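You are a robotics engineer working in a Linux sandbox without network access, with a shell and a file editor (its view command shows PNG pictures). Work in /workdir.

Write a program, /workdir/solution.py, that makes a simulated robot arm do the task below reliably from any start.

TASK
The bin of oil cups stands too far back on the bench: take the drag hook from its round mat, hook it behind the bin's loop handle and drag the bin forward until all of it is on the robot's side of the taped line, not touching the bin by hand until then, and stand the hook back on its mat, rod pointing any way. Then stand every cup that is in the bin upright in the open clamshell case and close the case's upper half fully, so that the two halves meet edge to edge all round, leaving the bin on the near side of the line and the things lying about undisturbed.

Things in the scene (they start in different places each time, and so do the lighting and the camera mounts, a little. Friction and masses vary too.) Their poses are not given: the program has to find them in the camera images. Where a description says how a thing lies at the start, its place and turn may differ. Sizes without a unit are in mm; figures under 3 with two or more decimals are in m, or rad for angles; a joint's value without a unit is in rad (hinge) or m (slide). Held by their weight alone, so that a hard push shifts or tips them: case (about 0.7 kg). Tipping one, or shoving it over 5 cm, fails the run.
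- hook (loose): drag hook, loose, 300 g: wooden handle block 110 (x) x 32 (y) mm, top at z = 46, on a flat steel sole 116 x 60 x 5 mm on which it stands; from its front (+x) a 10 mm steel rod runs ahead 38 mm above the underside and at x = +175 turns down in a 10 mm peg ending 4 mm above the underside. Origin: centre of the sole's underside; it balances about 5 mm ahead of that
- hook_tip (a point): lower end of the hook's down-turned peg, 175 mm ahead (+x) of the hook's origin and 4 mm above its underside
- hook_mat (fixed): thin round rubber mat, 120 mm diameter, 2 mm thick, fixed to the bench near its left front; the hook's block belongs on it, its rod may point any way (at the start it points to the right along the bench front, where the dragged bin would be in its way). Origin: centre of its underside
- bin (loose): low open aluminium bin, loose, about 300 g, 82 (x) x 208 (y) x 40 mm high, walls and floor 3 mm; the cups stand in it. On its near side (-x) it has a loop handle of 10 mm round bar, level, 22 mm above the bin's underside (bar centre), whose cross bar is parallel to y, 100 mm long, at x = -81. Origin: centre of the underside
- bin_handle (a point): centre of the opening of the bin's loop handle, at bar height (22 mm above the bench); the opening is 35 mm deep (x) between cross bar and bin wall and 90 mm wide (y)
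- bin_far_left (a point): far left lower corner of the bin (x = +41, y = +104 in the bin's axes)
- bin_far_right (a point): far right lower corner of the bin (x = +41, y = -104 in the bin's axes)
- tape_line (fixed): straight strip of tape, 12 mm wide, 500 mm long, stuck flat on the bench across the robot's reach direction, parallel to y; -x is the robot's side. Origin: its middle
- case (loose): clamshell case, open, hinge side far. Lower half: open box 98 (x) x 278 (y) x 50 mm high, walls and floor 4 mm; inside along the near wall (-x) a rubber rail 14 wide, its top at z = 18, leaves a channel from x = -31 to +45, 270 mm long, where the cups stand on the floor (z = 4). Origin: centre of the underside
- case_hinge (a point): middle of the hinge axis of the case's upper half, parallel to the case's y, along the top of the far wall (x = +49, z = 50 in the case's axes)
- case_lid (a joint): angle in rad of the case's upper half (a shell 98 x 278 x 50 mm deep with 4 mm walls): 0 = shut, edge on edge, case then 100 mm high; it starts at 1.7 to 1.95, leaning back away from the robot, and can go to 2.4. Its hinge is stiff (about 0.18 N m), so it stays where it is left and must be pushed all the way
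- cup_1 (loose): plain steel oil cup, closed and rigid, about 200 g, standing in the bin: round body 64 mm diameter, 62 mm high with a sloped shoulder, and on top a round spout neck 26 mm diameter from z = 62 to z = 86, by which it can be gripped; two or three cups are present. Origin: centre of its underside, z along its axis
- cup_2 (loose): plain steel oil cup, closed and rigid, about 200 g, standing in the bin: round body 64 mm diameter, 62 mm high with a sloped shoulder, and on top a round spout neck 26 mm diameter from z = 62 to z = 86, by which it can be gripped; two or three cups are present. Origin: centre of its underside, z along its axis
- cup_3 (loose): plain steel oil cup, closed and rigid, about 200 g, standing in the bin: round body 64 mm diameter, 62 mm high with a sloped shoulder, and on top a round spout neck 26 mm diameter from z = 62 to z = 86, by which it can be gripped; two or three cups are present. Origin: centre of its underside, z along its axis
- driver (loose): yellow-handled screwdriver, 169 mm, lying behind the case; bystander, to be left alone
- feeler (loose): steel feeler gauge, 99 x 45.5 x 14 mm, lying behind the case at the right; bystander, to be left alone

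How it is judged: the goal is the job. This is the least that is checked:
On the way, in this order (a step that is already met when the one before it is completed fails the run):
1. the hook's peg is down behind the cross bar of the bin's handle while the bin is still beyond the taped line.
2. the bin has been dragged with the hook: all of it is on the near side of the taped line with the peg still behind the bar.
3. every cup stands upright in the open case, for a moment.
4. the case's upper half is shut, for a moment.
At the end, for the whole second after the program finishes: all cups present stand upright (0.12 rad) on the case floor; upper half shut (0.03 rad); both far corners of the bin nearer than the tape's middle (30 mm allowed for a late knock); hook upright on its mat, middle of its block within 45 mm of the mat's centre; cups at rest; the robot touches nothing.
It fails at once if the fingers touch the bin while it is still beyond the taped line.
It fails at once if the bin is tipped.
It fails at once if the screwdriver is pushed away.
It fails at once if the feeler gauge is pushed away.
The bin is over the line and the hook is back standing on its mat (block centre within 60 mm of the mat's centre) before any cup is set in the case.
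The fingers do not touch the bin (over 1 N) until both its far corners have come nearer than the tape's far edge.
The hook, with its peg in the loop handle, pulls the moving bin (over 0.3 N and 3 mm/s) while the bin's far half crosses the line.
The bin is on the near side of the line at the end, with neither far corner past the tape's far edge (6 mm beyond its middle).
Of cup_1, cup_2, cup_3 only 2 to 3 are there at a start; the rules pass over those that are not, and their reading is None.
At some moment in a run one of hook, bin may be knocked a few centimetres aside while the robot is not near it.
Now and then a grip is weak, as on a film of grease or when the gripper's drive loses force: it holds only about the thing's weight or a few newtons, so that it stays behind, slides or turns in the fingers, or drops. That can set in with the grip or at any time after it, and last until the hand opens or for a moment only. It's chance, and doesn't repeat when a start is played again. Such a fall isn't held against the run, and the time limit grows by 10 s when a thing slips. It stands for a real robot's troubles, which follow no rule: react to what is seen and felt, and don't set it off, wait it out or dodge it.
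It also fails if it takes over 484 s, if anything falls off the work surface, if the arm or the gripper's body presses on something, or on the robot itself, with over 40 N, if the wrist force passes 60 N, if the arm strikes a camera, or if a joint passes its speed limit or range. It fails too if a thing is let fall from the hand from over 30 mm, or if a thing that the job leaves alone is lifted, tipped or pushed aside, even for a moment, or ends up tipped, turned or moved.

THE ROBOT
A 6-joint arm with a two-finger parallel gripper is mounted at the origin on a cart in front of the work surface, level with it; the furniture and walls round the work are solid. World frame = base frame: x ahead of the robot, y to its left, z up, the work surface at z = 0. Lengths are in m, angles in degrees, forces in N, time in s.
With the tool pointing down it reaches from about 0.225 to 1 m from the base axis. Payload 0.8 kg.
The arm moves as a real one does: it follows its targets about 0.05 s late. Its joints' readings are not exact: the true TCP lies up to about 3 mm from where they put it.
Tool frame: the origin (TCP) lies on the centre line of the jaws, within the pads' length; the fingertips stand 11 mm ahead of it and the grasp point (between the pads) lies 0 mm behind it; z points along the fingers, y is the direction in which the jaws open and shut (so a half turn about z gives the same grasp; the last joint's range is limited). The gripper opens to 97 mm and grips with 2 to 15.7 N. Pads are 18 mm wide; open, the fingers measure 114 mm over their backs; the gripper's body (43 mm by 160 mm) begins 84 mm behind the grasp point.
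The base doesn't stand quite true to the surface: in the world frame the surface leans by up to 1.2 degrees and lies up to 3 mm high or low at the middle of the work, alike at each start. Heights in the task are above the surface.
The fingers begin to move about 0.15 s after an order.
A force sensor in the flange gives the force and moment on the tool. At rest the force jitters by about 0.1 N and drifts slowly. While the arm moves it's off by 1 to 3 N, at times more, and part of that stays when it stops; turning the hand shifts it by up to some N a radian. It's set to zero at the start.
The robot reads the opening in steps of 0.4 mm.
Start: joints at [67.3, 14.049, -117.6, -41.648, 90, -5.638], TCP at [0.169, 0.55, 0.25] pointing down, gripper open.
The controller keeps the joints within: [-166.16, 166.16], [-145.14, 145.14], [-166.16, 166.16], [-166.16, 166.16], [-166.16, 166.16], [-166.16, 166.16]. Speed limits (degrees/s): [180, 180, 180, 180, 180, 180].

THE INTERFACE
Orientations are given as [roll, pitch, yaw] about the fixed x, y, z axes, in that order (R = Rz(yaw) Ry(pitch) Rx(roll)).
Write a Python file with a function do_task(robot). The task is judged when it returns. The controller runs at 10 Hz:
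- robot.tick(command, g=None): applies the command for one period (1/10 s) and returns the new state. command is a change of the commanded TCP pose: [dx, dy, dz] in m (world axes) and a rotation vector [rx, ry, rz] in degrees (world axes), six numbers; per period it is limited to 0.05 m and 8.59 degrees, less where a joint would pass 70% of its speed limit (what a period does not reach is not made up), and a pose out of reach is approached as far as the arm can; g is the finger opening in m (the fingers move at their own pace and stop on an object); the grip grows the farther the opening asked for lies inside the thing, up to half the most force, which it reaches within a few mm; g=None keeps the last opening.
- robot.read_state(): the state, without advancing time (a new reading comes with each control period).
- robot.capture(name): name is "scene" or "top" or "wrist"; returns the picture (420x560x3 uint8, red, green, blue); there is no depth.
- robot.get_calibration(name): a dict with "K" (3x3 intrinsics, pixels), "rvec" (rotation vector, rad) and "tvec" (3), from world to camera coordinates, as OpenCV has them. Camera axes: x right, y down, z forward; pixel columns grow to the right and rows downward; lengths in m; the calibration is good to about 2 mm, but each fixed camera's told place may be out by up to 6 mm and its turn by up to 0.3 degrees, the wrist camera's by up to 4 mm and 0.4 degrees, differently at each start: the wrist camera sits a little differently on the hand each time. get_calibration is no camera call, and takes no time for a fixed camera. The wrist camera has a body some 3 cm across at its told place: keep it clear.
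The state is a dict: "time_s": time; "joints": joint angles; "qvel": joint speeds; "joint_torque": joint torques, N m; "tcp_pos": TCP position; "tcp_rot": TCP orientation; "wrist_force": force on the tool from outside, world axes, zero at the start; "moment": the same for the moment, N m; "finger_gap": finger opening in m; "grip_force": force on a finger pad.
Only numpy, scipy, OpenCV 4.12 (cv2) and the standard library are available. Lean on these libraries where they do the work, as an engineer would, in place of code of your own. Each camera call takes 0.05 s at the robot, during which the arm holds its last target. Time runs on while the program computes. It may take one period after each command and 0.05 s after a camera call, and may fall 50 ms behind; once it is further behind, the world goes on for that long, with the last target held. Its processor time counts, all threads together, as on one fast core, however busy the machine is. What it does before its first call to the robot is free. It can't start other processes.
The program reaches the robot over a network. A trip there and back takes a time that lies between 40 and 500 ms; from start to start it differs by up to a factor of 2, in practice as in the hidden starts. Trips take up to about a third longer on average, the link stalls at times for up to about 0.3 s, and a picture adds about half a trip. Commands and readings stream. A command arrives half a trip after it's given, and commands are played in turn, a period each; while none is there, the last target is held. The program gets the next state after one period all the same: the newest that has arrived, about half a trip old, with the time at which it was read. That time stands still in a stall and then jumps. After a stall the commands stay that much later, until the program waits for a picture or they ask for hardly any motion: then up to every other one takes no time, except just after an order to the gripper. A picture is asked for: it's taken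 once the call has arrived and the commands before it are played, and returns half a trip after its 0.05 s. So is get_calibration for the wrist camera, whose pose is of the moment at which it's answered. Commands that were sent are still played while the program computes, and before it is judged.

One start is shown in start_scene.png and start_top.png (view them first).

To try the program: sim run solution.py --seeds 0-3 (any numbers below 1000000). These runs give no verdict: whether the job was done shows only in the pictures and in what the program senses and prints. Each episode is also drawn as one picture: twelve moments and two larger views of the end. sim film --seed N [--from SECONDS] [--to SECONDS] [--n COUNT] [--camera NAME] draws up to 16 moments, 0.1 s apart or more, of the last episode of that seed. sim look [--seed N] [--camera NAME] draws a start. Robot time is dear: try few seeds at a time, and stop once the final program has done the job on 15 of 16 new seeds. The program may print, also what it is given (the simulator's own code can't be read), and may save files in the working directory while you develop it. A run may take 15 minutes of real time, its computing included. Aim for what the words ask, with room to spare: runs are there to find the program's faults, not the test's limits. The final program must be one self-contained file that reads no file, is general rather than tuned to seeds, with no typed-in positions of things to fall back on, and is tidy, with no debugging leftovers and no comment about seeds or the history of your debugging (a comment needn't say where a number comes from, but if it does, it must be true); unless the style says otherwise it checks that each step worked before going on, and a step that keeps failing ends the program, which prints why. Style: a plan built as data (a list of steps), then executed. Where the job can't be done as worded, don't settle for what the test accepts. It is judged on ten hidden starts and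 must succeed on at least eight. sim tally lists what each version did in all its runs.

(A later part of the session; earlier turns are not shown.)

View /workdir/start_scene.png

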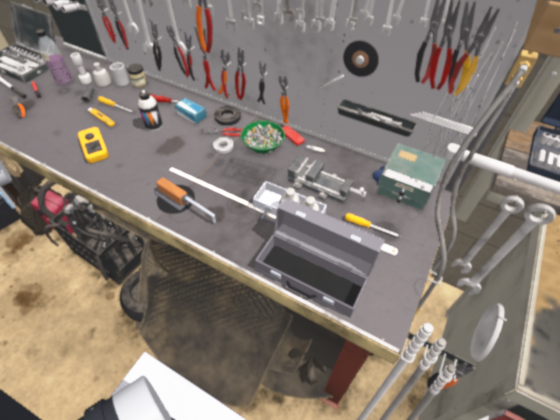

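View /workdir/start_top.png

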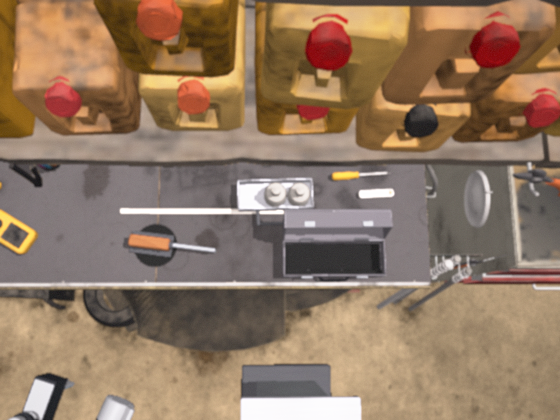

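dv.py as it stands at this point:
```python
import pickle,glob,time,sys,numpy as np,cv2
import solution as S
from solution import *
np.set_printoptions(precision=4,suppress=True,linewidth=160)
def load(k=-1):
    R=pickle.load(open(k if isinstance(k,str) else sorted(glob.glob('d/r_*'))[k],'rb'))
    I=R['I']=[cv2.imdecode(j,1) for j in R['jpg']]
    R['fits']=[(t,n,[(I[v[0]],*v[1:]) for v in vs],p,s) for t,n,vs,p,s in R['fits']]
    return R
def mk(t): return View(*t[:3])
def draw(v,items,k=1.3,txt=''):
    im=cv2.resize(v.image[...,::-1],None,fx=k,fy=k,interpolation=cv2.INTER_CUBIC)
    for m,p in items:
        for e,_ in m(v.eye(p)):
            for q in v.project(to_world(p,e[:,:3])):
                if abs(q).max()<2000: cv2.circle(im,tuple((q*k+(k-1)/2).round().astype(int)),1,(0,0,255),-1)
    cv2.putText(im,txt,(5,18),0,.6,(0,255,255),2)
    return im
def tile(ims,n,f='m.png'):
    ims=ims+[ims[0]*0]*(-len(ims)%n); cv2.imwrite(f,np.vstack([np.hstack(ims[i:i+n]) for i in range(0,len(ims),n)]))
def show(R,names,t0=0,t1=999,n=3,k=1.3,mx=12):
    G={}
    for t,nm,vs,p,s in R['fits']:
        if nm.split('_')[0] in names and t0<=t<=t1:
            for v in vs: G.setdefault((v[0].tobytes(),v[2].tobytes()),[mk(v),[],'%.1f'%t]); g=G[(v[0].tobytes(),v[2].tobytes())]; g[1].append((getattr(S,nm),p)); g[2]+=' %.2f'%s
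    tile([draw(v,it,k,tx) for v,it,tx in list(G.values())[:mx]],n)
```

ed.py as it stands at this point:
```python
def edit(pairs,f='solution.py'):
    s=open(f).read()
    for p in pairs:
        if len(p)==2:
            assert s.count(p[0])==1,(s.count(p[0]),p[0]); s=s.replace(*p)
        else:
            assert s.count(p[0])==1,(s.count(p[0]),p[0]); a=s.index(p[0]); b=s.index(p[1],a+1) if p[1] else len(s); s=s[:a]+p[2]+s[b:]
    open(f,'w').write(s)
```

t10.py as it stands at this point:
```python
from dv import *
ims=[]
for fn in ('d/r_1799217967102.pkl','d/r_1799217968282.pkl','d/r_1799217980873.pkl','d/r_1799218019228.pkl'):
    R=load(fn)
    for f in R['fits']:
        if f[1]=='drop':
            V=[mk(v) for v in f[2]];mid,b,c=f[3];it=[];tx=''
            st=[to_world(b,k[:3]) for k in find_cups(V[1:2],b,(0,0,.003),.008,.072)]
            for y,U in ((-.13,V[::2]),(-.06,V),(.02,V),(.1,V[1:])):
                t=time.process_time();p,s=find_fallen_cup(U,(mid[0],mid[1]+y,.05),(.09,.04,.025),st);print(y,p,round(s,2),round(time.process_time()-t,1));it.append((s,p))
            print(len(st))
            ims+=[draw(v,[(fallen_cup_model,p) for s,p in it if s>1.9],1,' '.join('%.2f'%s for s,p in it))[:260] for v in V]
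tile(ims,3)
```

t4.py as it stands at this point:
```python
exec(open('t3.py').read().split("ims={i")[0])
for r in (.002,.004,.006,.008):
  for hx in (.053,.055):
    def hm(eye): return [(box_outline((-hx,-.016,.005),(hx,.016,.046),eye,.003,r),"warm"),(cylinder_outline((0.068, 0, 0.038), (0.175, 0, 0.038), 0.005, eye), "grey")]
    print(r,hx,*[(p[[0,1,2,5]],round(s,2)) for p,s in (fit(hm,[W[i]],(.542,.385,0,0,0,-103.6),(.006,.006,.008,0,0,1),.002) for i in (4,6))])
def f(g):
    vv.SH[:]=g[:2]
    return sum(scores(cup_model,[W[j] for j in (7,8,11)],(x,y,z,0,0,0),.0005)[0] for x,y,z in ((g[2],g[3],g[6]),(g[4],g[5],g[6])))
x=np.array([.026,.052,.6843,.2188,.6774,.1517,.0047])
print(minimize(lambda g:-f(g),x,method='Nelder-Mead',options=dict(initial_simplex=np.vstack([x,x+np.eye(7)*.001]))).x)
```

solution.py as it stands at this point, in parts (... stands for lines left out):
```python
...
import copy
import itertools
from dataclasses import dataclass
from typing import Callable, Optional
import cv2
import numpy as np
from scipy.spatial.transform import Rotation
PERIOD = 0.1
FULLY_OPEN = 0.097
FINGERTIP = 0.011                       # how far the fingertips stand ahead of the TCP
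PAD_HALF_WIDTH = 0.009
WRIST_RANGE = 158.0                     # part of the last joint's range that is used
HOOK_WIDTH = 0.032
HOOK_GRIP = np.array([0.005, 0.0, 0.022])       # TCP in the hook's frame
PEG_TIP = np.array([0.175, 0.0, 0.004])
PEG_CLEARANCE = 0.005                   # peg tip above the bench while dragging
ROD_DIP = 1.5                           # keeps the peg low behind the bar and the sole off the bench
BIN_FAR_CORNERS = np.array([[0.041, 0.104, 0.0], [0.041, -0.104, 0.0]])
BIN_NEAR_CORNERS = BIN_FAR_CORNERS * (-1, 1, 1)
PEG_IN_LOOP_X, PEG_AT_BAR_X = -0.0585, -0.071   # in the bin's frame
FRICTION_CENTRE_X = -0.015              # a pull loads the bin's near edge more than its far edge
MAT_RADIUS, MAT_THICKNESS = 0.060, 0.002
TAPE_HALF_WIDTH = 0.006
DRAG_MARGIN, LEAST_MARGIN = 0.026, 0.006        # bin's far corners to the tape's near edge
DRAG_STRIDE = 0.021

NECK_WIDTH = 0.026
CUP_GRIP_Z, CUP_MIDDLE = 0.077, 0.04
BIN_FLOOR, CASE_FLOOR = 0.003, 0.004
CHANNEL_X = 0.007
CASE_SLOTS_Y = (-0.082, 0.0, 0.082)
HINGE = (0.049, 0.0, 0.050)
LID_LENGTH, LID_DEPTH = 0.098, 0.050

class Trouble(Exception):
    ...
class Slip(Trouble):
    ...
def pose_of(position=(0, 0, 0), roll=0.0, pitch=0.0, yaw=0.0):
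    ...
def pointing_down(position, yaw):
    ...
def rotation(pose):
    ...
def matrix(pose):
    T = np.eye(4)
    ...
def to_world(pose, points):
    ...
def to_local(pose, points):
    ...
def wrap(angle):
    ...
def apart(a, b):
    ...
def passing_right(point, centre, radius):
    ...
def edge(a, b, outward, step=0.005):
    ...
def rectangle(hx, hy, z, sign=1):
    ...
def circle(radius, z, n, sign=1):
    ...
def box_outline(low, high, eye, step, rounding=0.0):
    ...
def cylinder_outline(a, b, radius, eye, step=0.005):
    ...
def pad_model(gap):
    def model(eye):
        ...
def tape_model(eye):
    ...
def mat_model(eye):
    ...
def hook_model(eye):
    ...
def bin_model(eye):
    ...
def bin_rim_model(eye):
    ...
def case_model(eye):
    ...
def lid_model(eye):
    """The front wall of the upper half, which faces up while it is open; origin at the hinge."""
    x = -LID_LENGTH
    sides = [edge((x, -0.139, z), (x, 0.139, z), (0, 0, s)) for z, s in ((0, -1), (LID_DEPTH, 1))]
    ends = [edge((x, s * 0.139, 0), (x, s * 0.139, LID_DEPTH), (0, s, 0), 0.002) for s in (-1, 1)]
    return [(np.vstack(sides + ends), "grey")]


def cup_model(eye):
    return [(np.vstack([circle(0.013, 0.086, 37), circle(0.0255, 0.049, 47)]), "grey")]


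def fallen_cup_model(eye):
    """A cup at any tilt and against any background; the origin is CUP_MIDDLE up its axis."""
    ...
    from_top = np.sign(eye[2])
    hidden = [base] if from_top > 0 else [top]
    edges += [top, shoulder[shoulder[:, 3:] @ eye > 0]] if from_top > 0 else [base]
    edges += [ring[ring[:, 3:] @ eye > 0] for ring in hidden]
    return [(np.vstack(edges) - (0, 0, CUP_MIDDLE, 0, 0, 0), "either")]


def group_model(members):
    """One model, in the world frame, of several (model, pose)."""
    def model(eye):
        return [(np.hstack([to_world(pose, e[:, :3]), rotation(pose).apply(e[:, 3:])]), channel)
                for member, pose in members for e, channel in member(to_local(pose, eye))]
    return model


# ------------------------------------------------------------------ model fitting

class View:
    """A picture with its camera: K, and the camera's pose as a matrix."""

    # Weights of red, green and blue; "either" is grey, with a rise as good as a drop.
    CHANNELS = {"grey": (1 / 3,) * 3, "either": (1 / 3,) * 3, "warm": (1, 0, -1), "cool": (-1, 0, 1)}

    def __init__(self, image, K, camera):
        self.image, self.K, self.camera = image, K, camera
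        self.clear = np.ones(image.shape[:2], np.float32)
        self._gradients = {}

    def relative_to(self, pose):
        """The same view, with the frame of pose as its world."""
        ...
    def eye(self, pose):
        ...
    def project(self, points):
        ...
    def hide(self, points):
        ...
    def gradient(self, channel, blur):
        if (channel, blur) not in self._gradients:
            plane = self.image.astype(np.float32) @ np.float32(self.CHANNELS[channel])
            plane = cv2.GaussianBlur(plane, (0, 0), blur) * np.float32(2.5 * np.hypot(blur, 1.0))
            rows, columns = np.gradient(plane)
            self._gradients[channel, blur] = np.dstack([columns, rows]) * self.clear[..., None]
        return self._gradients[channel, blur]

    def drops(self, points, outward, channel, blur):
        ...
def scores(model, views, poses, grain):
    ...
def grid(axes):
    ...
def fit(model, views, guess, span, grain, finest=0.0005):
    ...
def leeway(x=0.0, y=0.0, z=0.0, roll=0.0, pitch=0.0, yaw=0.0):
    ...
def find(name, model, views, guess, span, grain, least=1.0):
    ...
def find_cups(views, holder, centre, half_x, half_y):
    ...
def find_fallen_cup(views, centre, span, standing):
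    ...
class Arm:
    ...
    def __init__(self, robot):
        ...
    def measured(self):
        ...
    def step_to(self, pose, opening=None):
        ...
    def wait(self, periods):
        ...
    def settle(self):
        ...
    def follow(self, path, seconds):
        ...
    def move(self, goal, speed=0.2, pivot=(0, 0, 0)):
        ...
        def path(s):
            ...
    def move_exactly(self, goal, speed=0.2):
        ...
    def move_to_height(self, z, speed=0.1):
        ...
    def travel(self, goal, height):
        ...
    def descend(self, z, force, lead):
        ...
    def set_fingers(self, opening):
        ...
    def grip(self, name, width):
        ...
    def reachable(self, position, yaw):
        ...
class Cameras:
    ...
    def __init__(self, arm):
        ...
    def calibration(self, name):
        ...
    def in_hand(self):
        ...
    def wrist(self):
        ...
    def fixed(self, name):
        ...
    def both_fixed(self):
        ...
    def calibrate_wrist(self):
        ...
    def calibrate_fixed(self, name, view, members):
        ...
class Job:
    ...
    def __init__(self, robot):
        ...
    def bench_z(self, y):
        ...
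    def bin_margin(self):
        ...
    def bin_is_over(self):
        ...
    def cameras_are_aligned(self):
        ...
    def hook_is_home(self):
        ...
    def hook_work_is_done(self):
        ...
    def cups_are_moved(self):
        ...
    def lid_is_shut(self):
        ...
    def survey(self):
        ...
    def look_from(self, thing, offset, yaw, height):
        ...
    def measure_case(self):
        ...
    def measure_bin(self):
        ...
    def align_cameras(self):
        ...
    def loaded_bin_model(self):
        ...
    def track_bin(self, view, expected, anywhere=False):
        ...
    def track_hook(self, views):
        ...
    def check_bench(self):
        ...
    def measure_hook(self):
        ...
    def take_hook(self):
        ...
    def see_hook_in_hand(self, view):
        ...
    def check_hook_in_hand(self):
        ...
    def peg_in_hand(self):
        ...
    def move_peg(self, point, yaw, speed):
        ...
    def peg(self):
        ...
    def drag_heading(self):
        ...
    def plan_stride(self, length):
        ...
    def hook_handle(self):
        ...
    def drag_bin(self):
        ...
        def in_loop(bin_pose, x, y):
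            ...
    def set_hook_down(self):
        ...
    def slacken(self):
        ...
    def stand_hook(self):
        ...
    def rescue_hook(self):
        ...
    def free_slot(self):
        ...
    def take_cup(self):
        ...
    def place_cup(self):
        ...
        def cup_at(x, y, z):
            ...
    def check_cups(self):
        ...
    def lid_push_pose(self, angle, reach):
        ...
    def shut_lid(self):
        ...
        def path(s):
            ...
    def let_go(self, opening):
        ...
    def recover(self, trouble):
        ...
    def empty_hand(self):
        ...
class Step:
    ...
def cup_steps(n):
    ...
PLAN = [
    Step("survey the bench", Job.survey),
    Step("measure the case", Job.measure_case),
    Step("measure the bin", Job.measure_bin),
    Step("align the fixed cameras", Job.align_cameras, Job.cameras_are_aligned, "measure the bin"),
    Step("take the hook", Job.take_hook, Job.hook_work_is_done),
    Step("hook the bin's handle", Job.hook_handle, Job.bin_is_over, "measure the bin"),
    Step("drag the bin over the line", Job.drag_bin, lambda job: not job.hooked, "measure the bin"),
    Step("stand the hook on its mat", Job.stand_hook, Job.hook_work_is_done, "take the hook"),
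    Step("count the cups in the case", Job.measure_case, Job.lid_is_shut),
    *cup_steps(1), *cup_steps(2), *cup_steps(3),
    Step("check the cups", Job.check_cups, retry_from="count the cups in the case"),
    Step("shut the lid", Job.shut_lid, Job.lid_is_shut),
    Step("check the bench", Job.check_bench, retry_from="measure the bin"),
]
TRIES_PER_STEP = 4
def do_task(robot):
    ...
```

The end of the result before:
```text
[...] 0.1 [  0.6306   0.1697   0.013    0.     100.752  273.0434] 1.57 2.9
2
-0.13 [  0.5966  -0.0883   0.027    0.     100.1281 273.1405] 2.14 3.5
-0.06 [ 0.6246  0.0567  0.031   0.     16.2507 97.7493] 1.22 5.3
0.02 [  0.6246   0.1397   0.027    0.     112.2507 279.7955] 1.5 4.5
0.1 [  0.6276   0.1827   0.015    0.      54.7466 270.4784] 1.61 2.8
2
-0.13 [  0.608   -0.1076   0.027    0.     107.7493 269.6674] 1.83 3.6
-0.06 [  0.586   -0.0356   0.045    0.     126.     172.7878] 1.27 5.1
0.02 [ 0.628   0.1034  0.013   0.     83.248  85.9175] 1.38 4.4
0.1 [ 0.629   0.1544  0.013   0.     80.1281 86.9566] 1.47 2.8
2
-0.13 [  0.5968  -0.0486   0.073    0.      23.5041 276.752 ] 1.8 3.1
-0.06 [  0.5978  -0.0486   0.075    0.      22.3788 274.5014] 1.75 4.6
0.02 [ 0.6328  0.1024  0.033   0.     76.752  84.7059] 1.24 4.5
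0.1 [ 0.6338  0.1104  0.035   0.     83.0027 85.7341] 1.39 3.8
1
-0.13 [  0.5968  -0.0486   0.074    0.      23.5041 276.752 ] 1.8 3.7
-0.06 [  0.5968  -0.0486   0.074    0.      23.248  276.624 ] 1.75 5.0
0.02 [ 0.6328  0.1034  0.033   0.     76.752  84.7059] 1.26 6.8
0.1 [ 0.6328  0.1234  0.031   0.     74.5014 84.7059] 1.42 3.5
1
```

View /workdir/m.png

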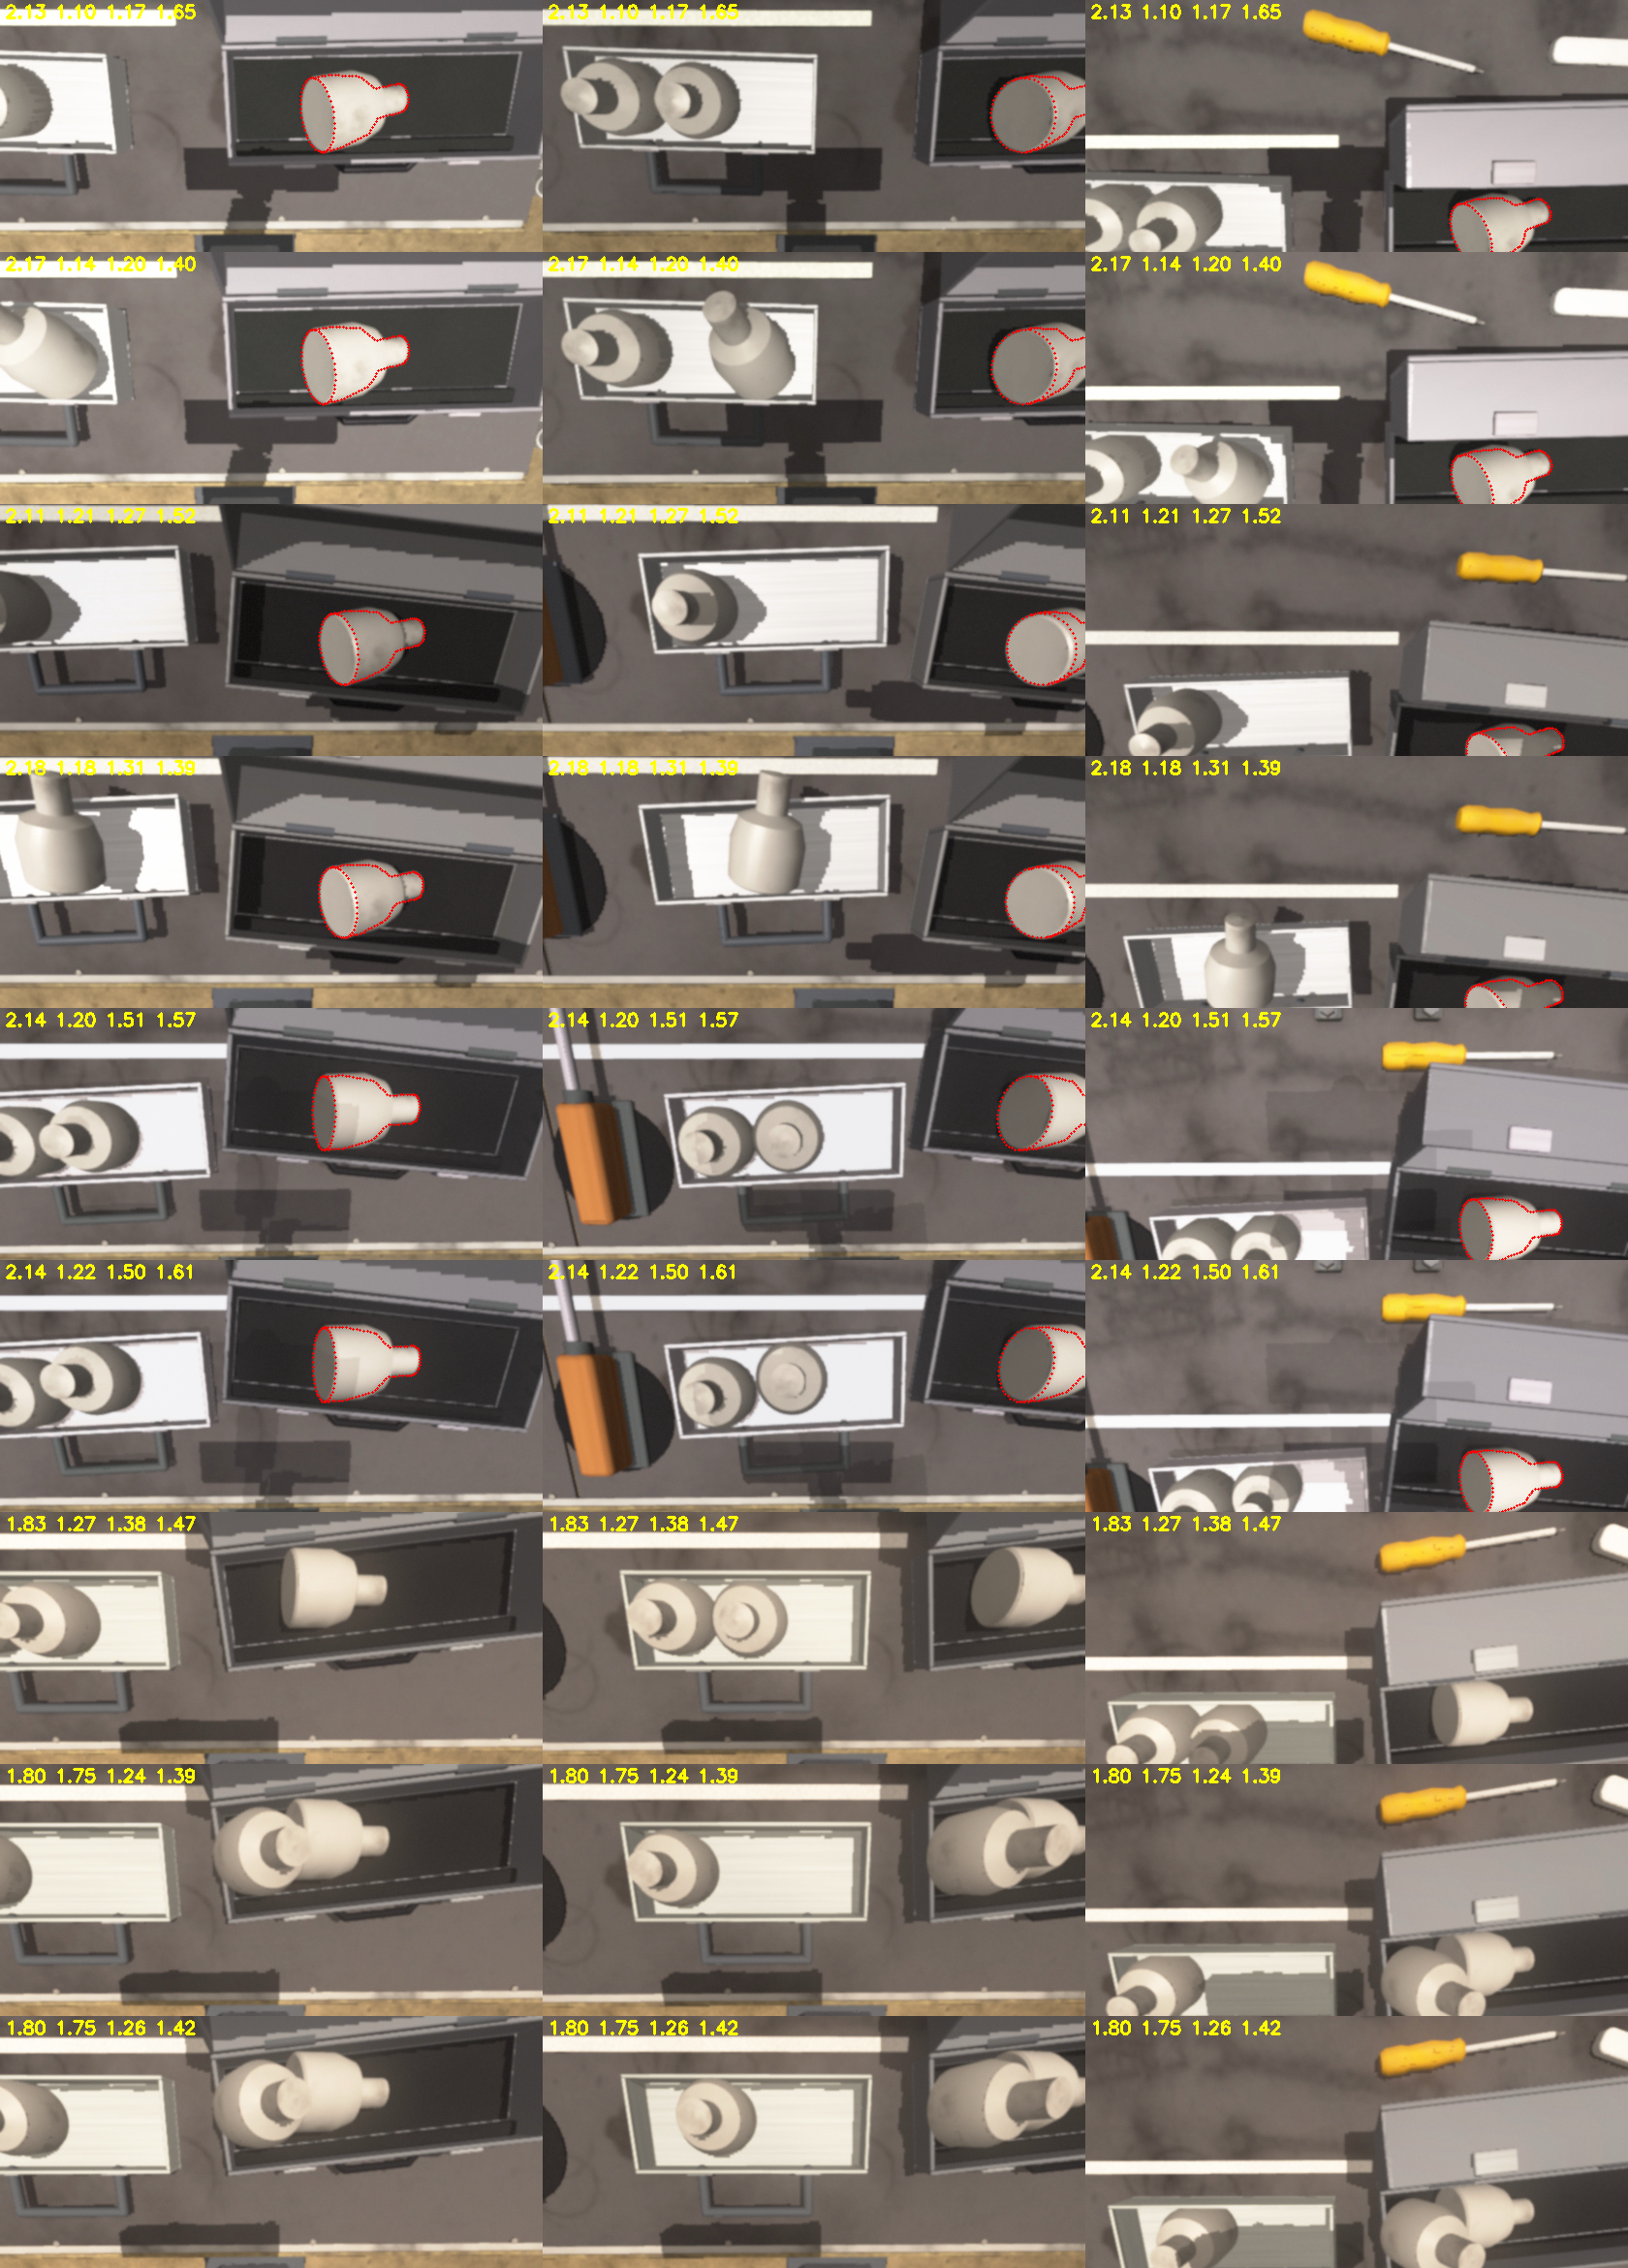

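```bash
cd /workdir; python3 - <<'E'
from dv import *
ims=[]
def add(im):
    f=cv2.GaussianBlur(im.astype('f'),(0,0),1.5)+8
    y=np.log(f[...,1]/f[...,2]); y2=np.log(f[...,0]/f[...,2])
    g=lambda y:np.dstack([np.clip(110+(y-np.median(y[:280]))*1200,0,255).astype('u1')]*3)
    ims.extend([im[:280,:,::-1],g(y)[:280],g(y2)[:280]])
for fn,k in (('d/r_1799217967102.pkl',1),('d/r_1799217968282.pkl',1),('d/r_1799218019228.pkl',0)):
    f=[f for f in load(fn)['fits'] if f[1]=='drop'][k]
    add(f[2][0 if k==0 else 1][0]);add(f[2][2][0])
f=[f for f in load('d/r_1799217689674.pkl')['fits'] if f[1]=='cup_model' and f[0]>170][0]; add(f[2][1][0])
tile(ims,3)
E
```

View /workdir/m.png

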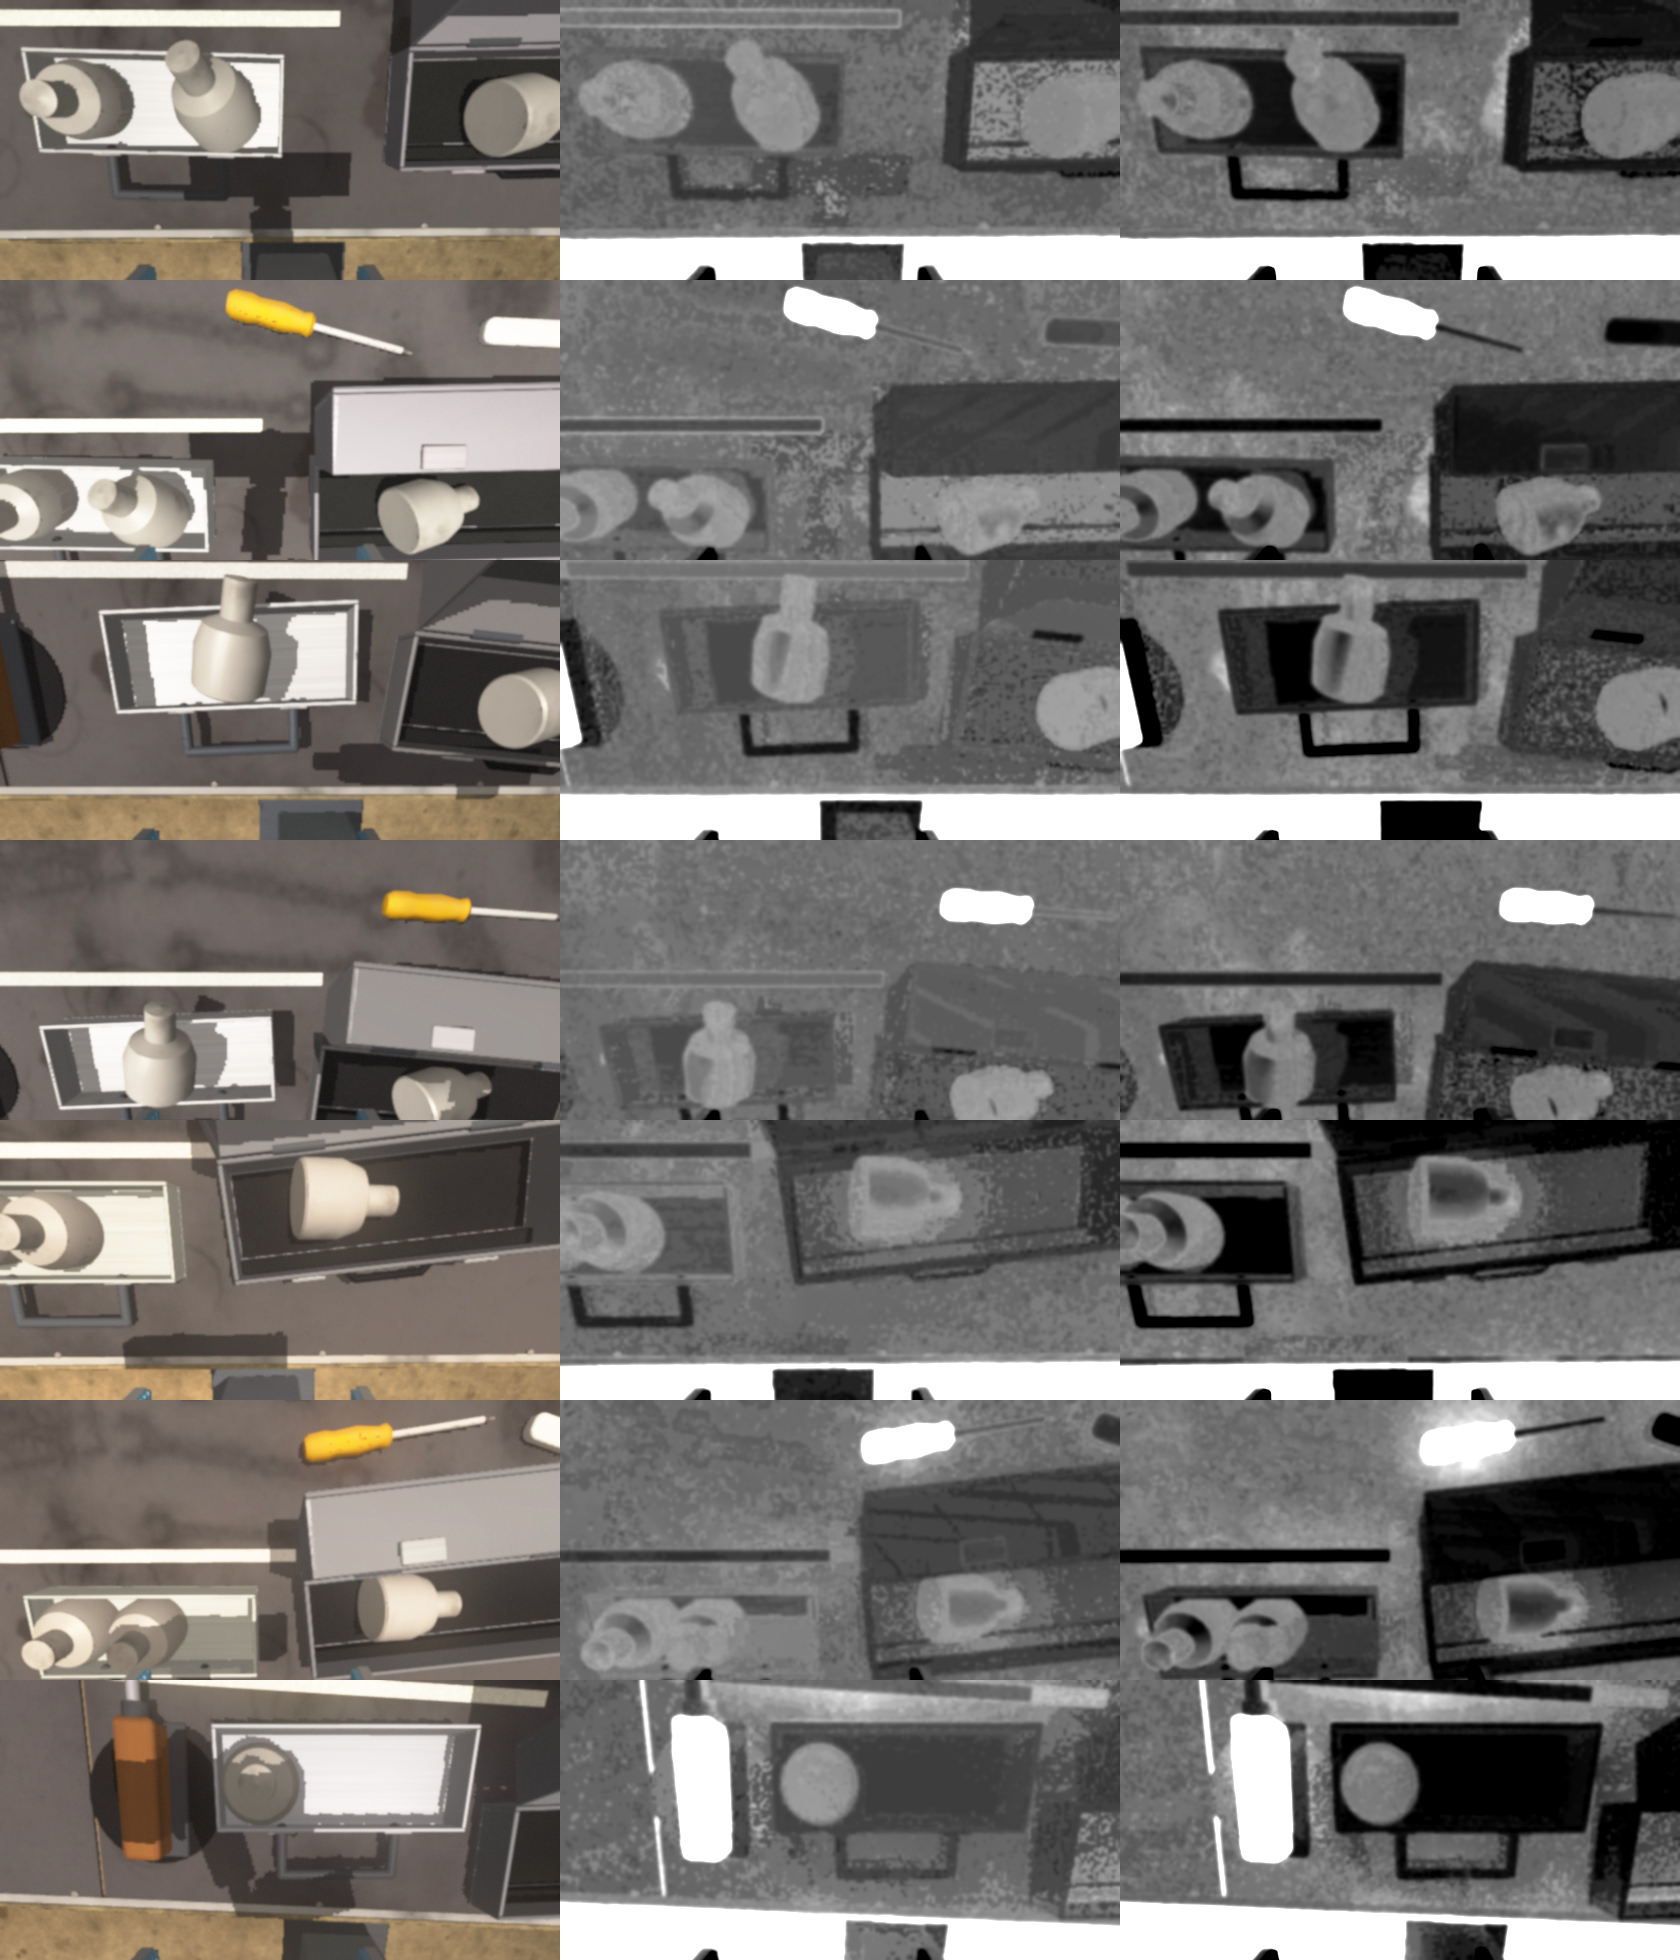

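```bash
cd /workdir; python3 - <<'E'
from ed import edit
edit([
('def cup_model','def group_model','''def cup_outline(eye):
    """The edge of a cup's picture: that of its body and of its neck, where they do not overlap."""
    ahead = -eye / np.linalg.norm(eye)
    sideways = np.linalg.svd(ahead[None])[2][1:]
    hulls, rows = [], []
    for profile in (CUP_BODY, CUP_NECK):
        points = np.vstack([circle(radius, z, 32)[:, :3] for radius, z in profile])
        flat = (points - eye) @ sideways.T / ((points - eye) @ ahead)[:, None]
        order = cv2.convexHull(flat.astype(np.float32), returnPoints=False).ravel()
        hulls.append(np.hstack([flat, points])[np.r_[order, order[0]]])
    for hull, other in (hulls, hulls[::-1]):
        along = np.r_[0, np.cumsum(np.linalg.norm(np.diff(hull[:, :2], axis=0), axis=1))]
        at = np.arange(0, along[-1], 0.003 / np.linalg.norm(eye))
        samples = np.column_stack([np.interp(at, along, column) for column in hull.T])
        normals = np.gradient(samples[:, :2], axis=0)[:, ::-1] * (1, -1)
        normals *= np.sign(np.sum(normals * (samples[:, :2] - samples[:, :2].mean(axis=0))))
        normals /= np.linalg.norm(normals, axis=1, keepdims=True)
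        free = [cv2.pointPolygonTest(np.float32(other[:, :2]), tuple(p), False) < 0 for p in samples[:, :2]]
        rows.append(np.hstack([samples[:, 2:], normals @ sideways])[free])
    return np.vstack(rows)


def cup_rings():
    return np.vstack([circle(*CUP_NECK[-1], 37), circle(*CUP_SHOULDER, 47)])


def cup_model(eye):
    """An upright cup. Its tint shows against the bin even where a shadow hides its rings."""
    return [(cup_rings(), "grey"), (cup_outline(eye), "yellow")]


def fallen_cup_model(eye):
    """A cup at any tilt and against any background; the origin is CUP_MIDDLE up its axis."""
    middle = np.array([0, 0, CUP_MIDDLE, 0, 0, 0])
    outline = cup_outline(eye + middle[:3]) - middle
    end = circle(*(CUP_NECK[-1] if eye[2] > 0 else CUP_BODY[0]), 31) - middle
    return [(np.vstack([outline, end]), "either"), (outline, "yellow")]


'''),
('CUP_GRIP_Z, CUP_MIDDLE','''CUP_SHOULDER = (0.0255, 0.049)          # the cup's profile, as (radius, z)
CUP_BODY = [(0.031, 0.0), (0.032, 0.012), (0.032, 0.026), (0.030, 0.040), CUP_SHOULDER, (0.013, 0.062)]
CUP_NECK = [(0.013, 0.062), (0.013, 0.086)]
CUP_GRIP_Z, CUP_MIDDLE'''),
('    # Weights of red','    def __init__(self, image','''    CHANNELS = {
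        "grey": lambda r, g, b: (r + g + b) / 3,
        "either": lambda r, g, b: (r + g + b) / 3,      # a rise counts as much as a drop
        "warm": lambda r, g, b: r - b,
        "cool": lambda r, g, b: b - r,
        "yellow": lambda r, g, b: 500 * np.log(((r + g) / 2 + 30) / (b + 30)),
    }

'''),
('self.image.astype(np.float32) @ np.float32(self.CHANNELS[channel])','self.CHANNELS[channel](*cv2.split(self.image.astype(np.float32)))'),
])
E
cat > t11.py <<'E'
from dv import *
from scipy.optimize import minimize
D=[]
for fn,k,ids,g in (('d/r_1799217967102.pkl',0,(0,1,2),(0.5748,-0.162,0.03,0,92,281)),('d/r_1799217968282.pkl',0,(0,1,2),(0.5462,-0.1229,.03,0,92,280)),('d/r_1799217980873.pkl',0,(0,1,2),(0.5966,-0.0883,.03,0,92,273)),('d/r_1799218019228.pkl',0,(0,2),(0.608,-0.1076,.03,0,92,270)),('d/r_1799218019228.pkl',1,(0,1,2),(0.5968,-0.0486,0.073,0,23.5,276.7))):
    f=[f for f in load(fn)['fits'] if f[1]=='drop'][k];D.append([[mk(f[2][i]) for i in ids],np.array(g,float)])
Z=[0,.008,.02,.032,.042,.049,.055]
def setp(x): S.CUP_BODY[:]=list(zip(x[:7],Z))+[(.013,.062)]
x=np.array([.031,.032,.032,.032,.030,.027,.02]);setp(x)
for it in range(4):
    for d in D: d[1],s=fit(fallen_cup_model,d[0],d[1],leeway(.006,.006,.008,pitch=8,yaw=6),.002,.0005);print(d[1],s)
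    def f(x): setp(x);return -sum(scores(fallen_cup_model,V,p[None],.001)[0] for V,p in D)
    x=minimize(f,x,method='Nelder-Mead',options=dict(maxfev=300,initial_simplex=np.vstack([x,x+np.eye(7)*.001]))).x;setp(x);print(x)
tile([draw(v,[(fallen_cup_model,p)],1.6)[:450,300:] for V,p in D for v in V[::len(V)-1]],4)
E
OMP_NUM_THREADS=1 python3 t11.py
```

View /workdir/m.png

```text
[  0.5748  -0.1605   0.029    0.     100.     281.5661] 1.5485936750872027
[  0.5462  -0.1214   0.0305   0.     100.     283.3966] 1.5670020205597144
[  0.5971  -0.0873   0.029    0.     100.     273.    ] 1.8071138073999844
[  0.608   -0.1056   0.027    0.     100.     269.4339] 1.6382210669913797
[  0.5973  -0.0481   0.074    0.      22.9335 275.5671] 1.5727020364534114
[0.031  0.0326 0.0311 0.0322 0.0302 0.028  0.0199]
[  0.5748  -0.162    0.0255   0.     108.     280.4335] 1.9123989267838615
[  0.5452  -0.1229   0.0265   0.     108.     281.1315] 1.9288848695025855
[  0.5971  -0.0878   0.028    0.     100.5663 272.4337] 1.84214750594342
[  0.608   -0.1056   0.026    0.     100.5663 269.4339] 1.6560330475245806
[  0.5973  -0.0481   0.0735   0.      22.9335 275.5671] 1.5949415252545398
[0.0312 0.0325 0.031  0.0325 0.0298 0.0282 0.0204]
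[  0.5748  -0.162    0.025    0.     108.5645 280.4335] 1.92117525135045
[  0.5452  -0.1229   0.026    0.     108.     281.1315] 1.9342032015558517
[  0.5971  -0.0878   0.028    0.     100.5663 272.4337] 1.8430615763265545
[  0.608   -0.1056   0.026    0.     100.5663 269.4339] 1.656519450686989
[  0.5973  -0.0481   0.0735   0.      22.9335 275.5671] 1.6011777311799096
[0.0312 0.0325 0.0312 0.0325 0.03   0.0283 0.0207]
[  0.5748  -0.162    0.025    0.     108.5645 280.4335] 1.9277612709444225
[  0.5452  -0.1229   0.026    0.     108.     281.1315] 1.9428453380526647
[  0.5971  -0.0878   0.028    0.     100.5663 272.4337] 1.8427383565458393
[  0.608   -0.1056   0.026    0.     100.5663 269.4339] 1.6564946620502452
[  0.5973  -0.0481   0.0735   0.      22.9335 275.5671] 1.6001559356486617
[0.0311 0.0325 0.0299 0.0325 0.0299 0.0283 0.0244]
```

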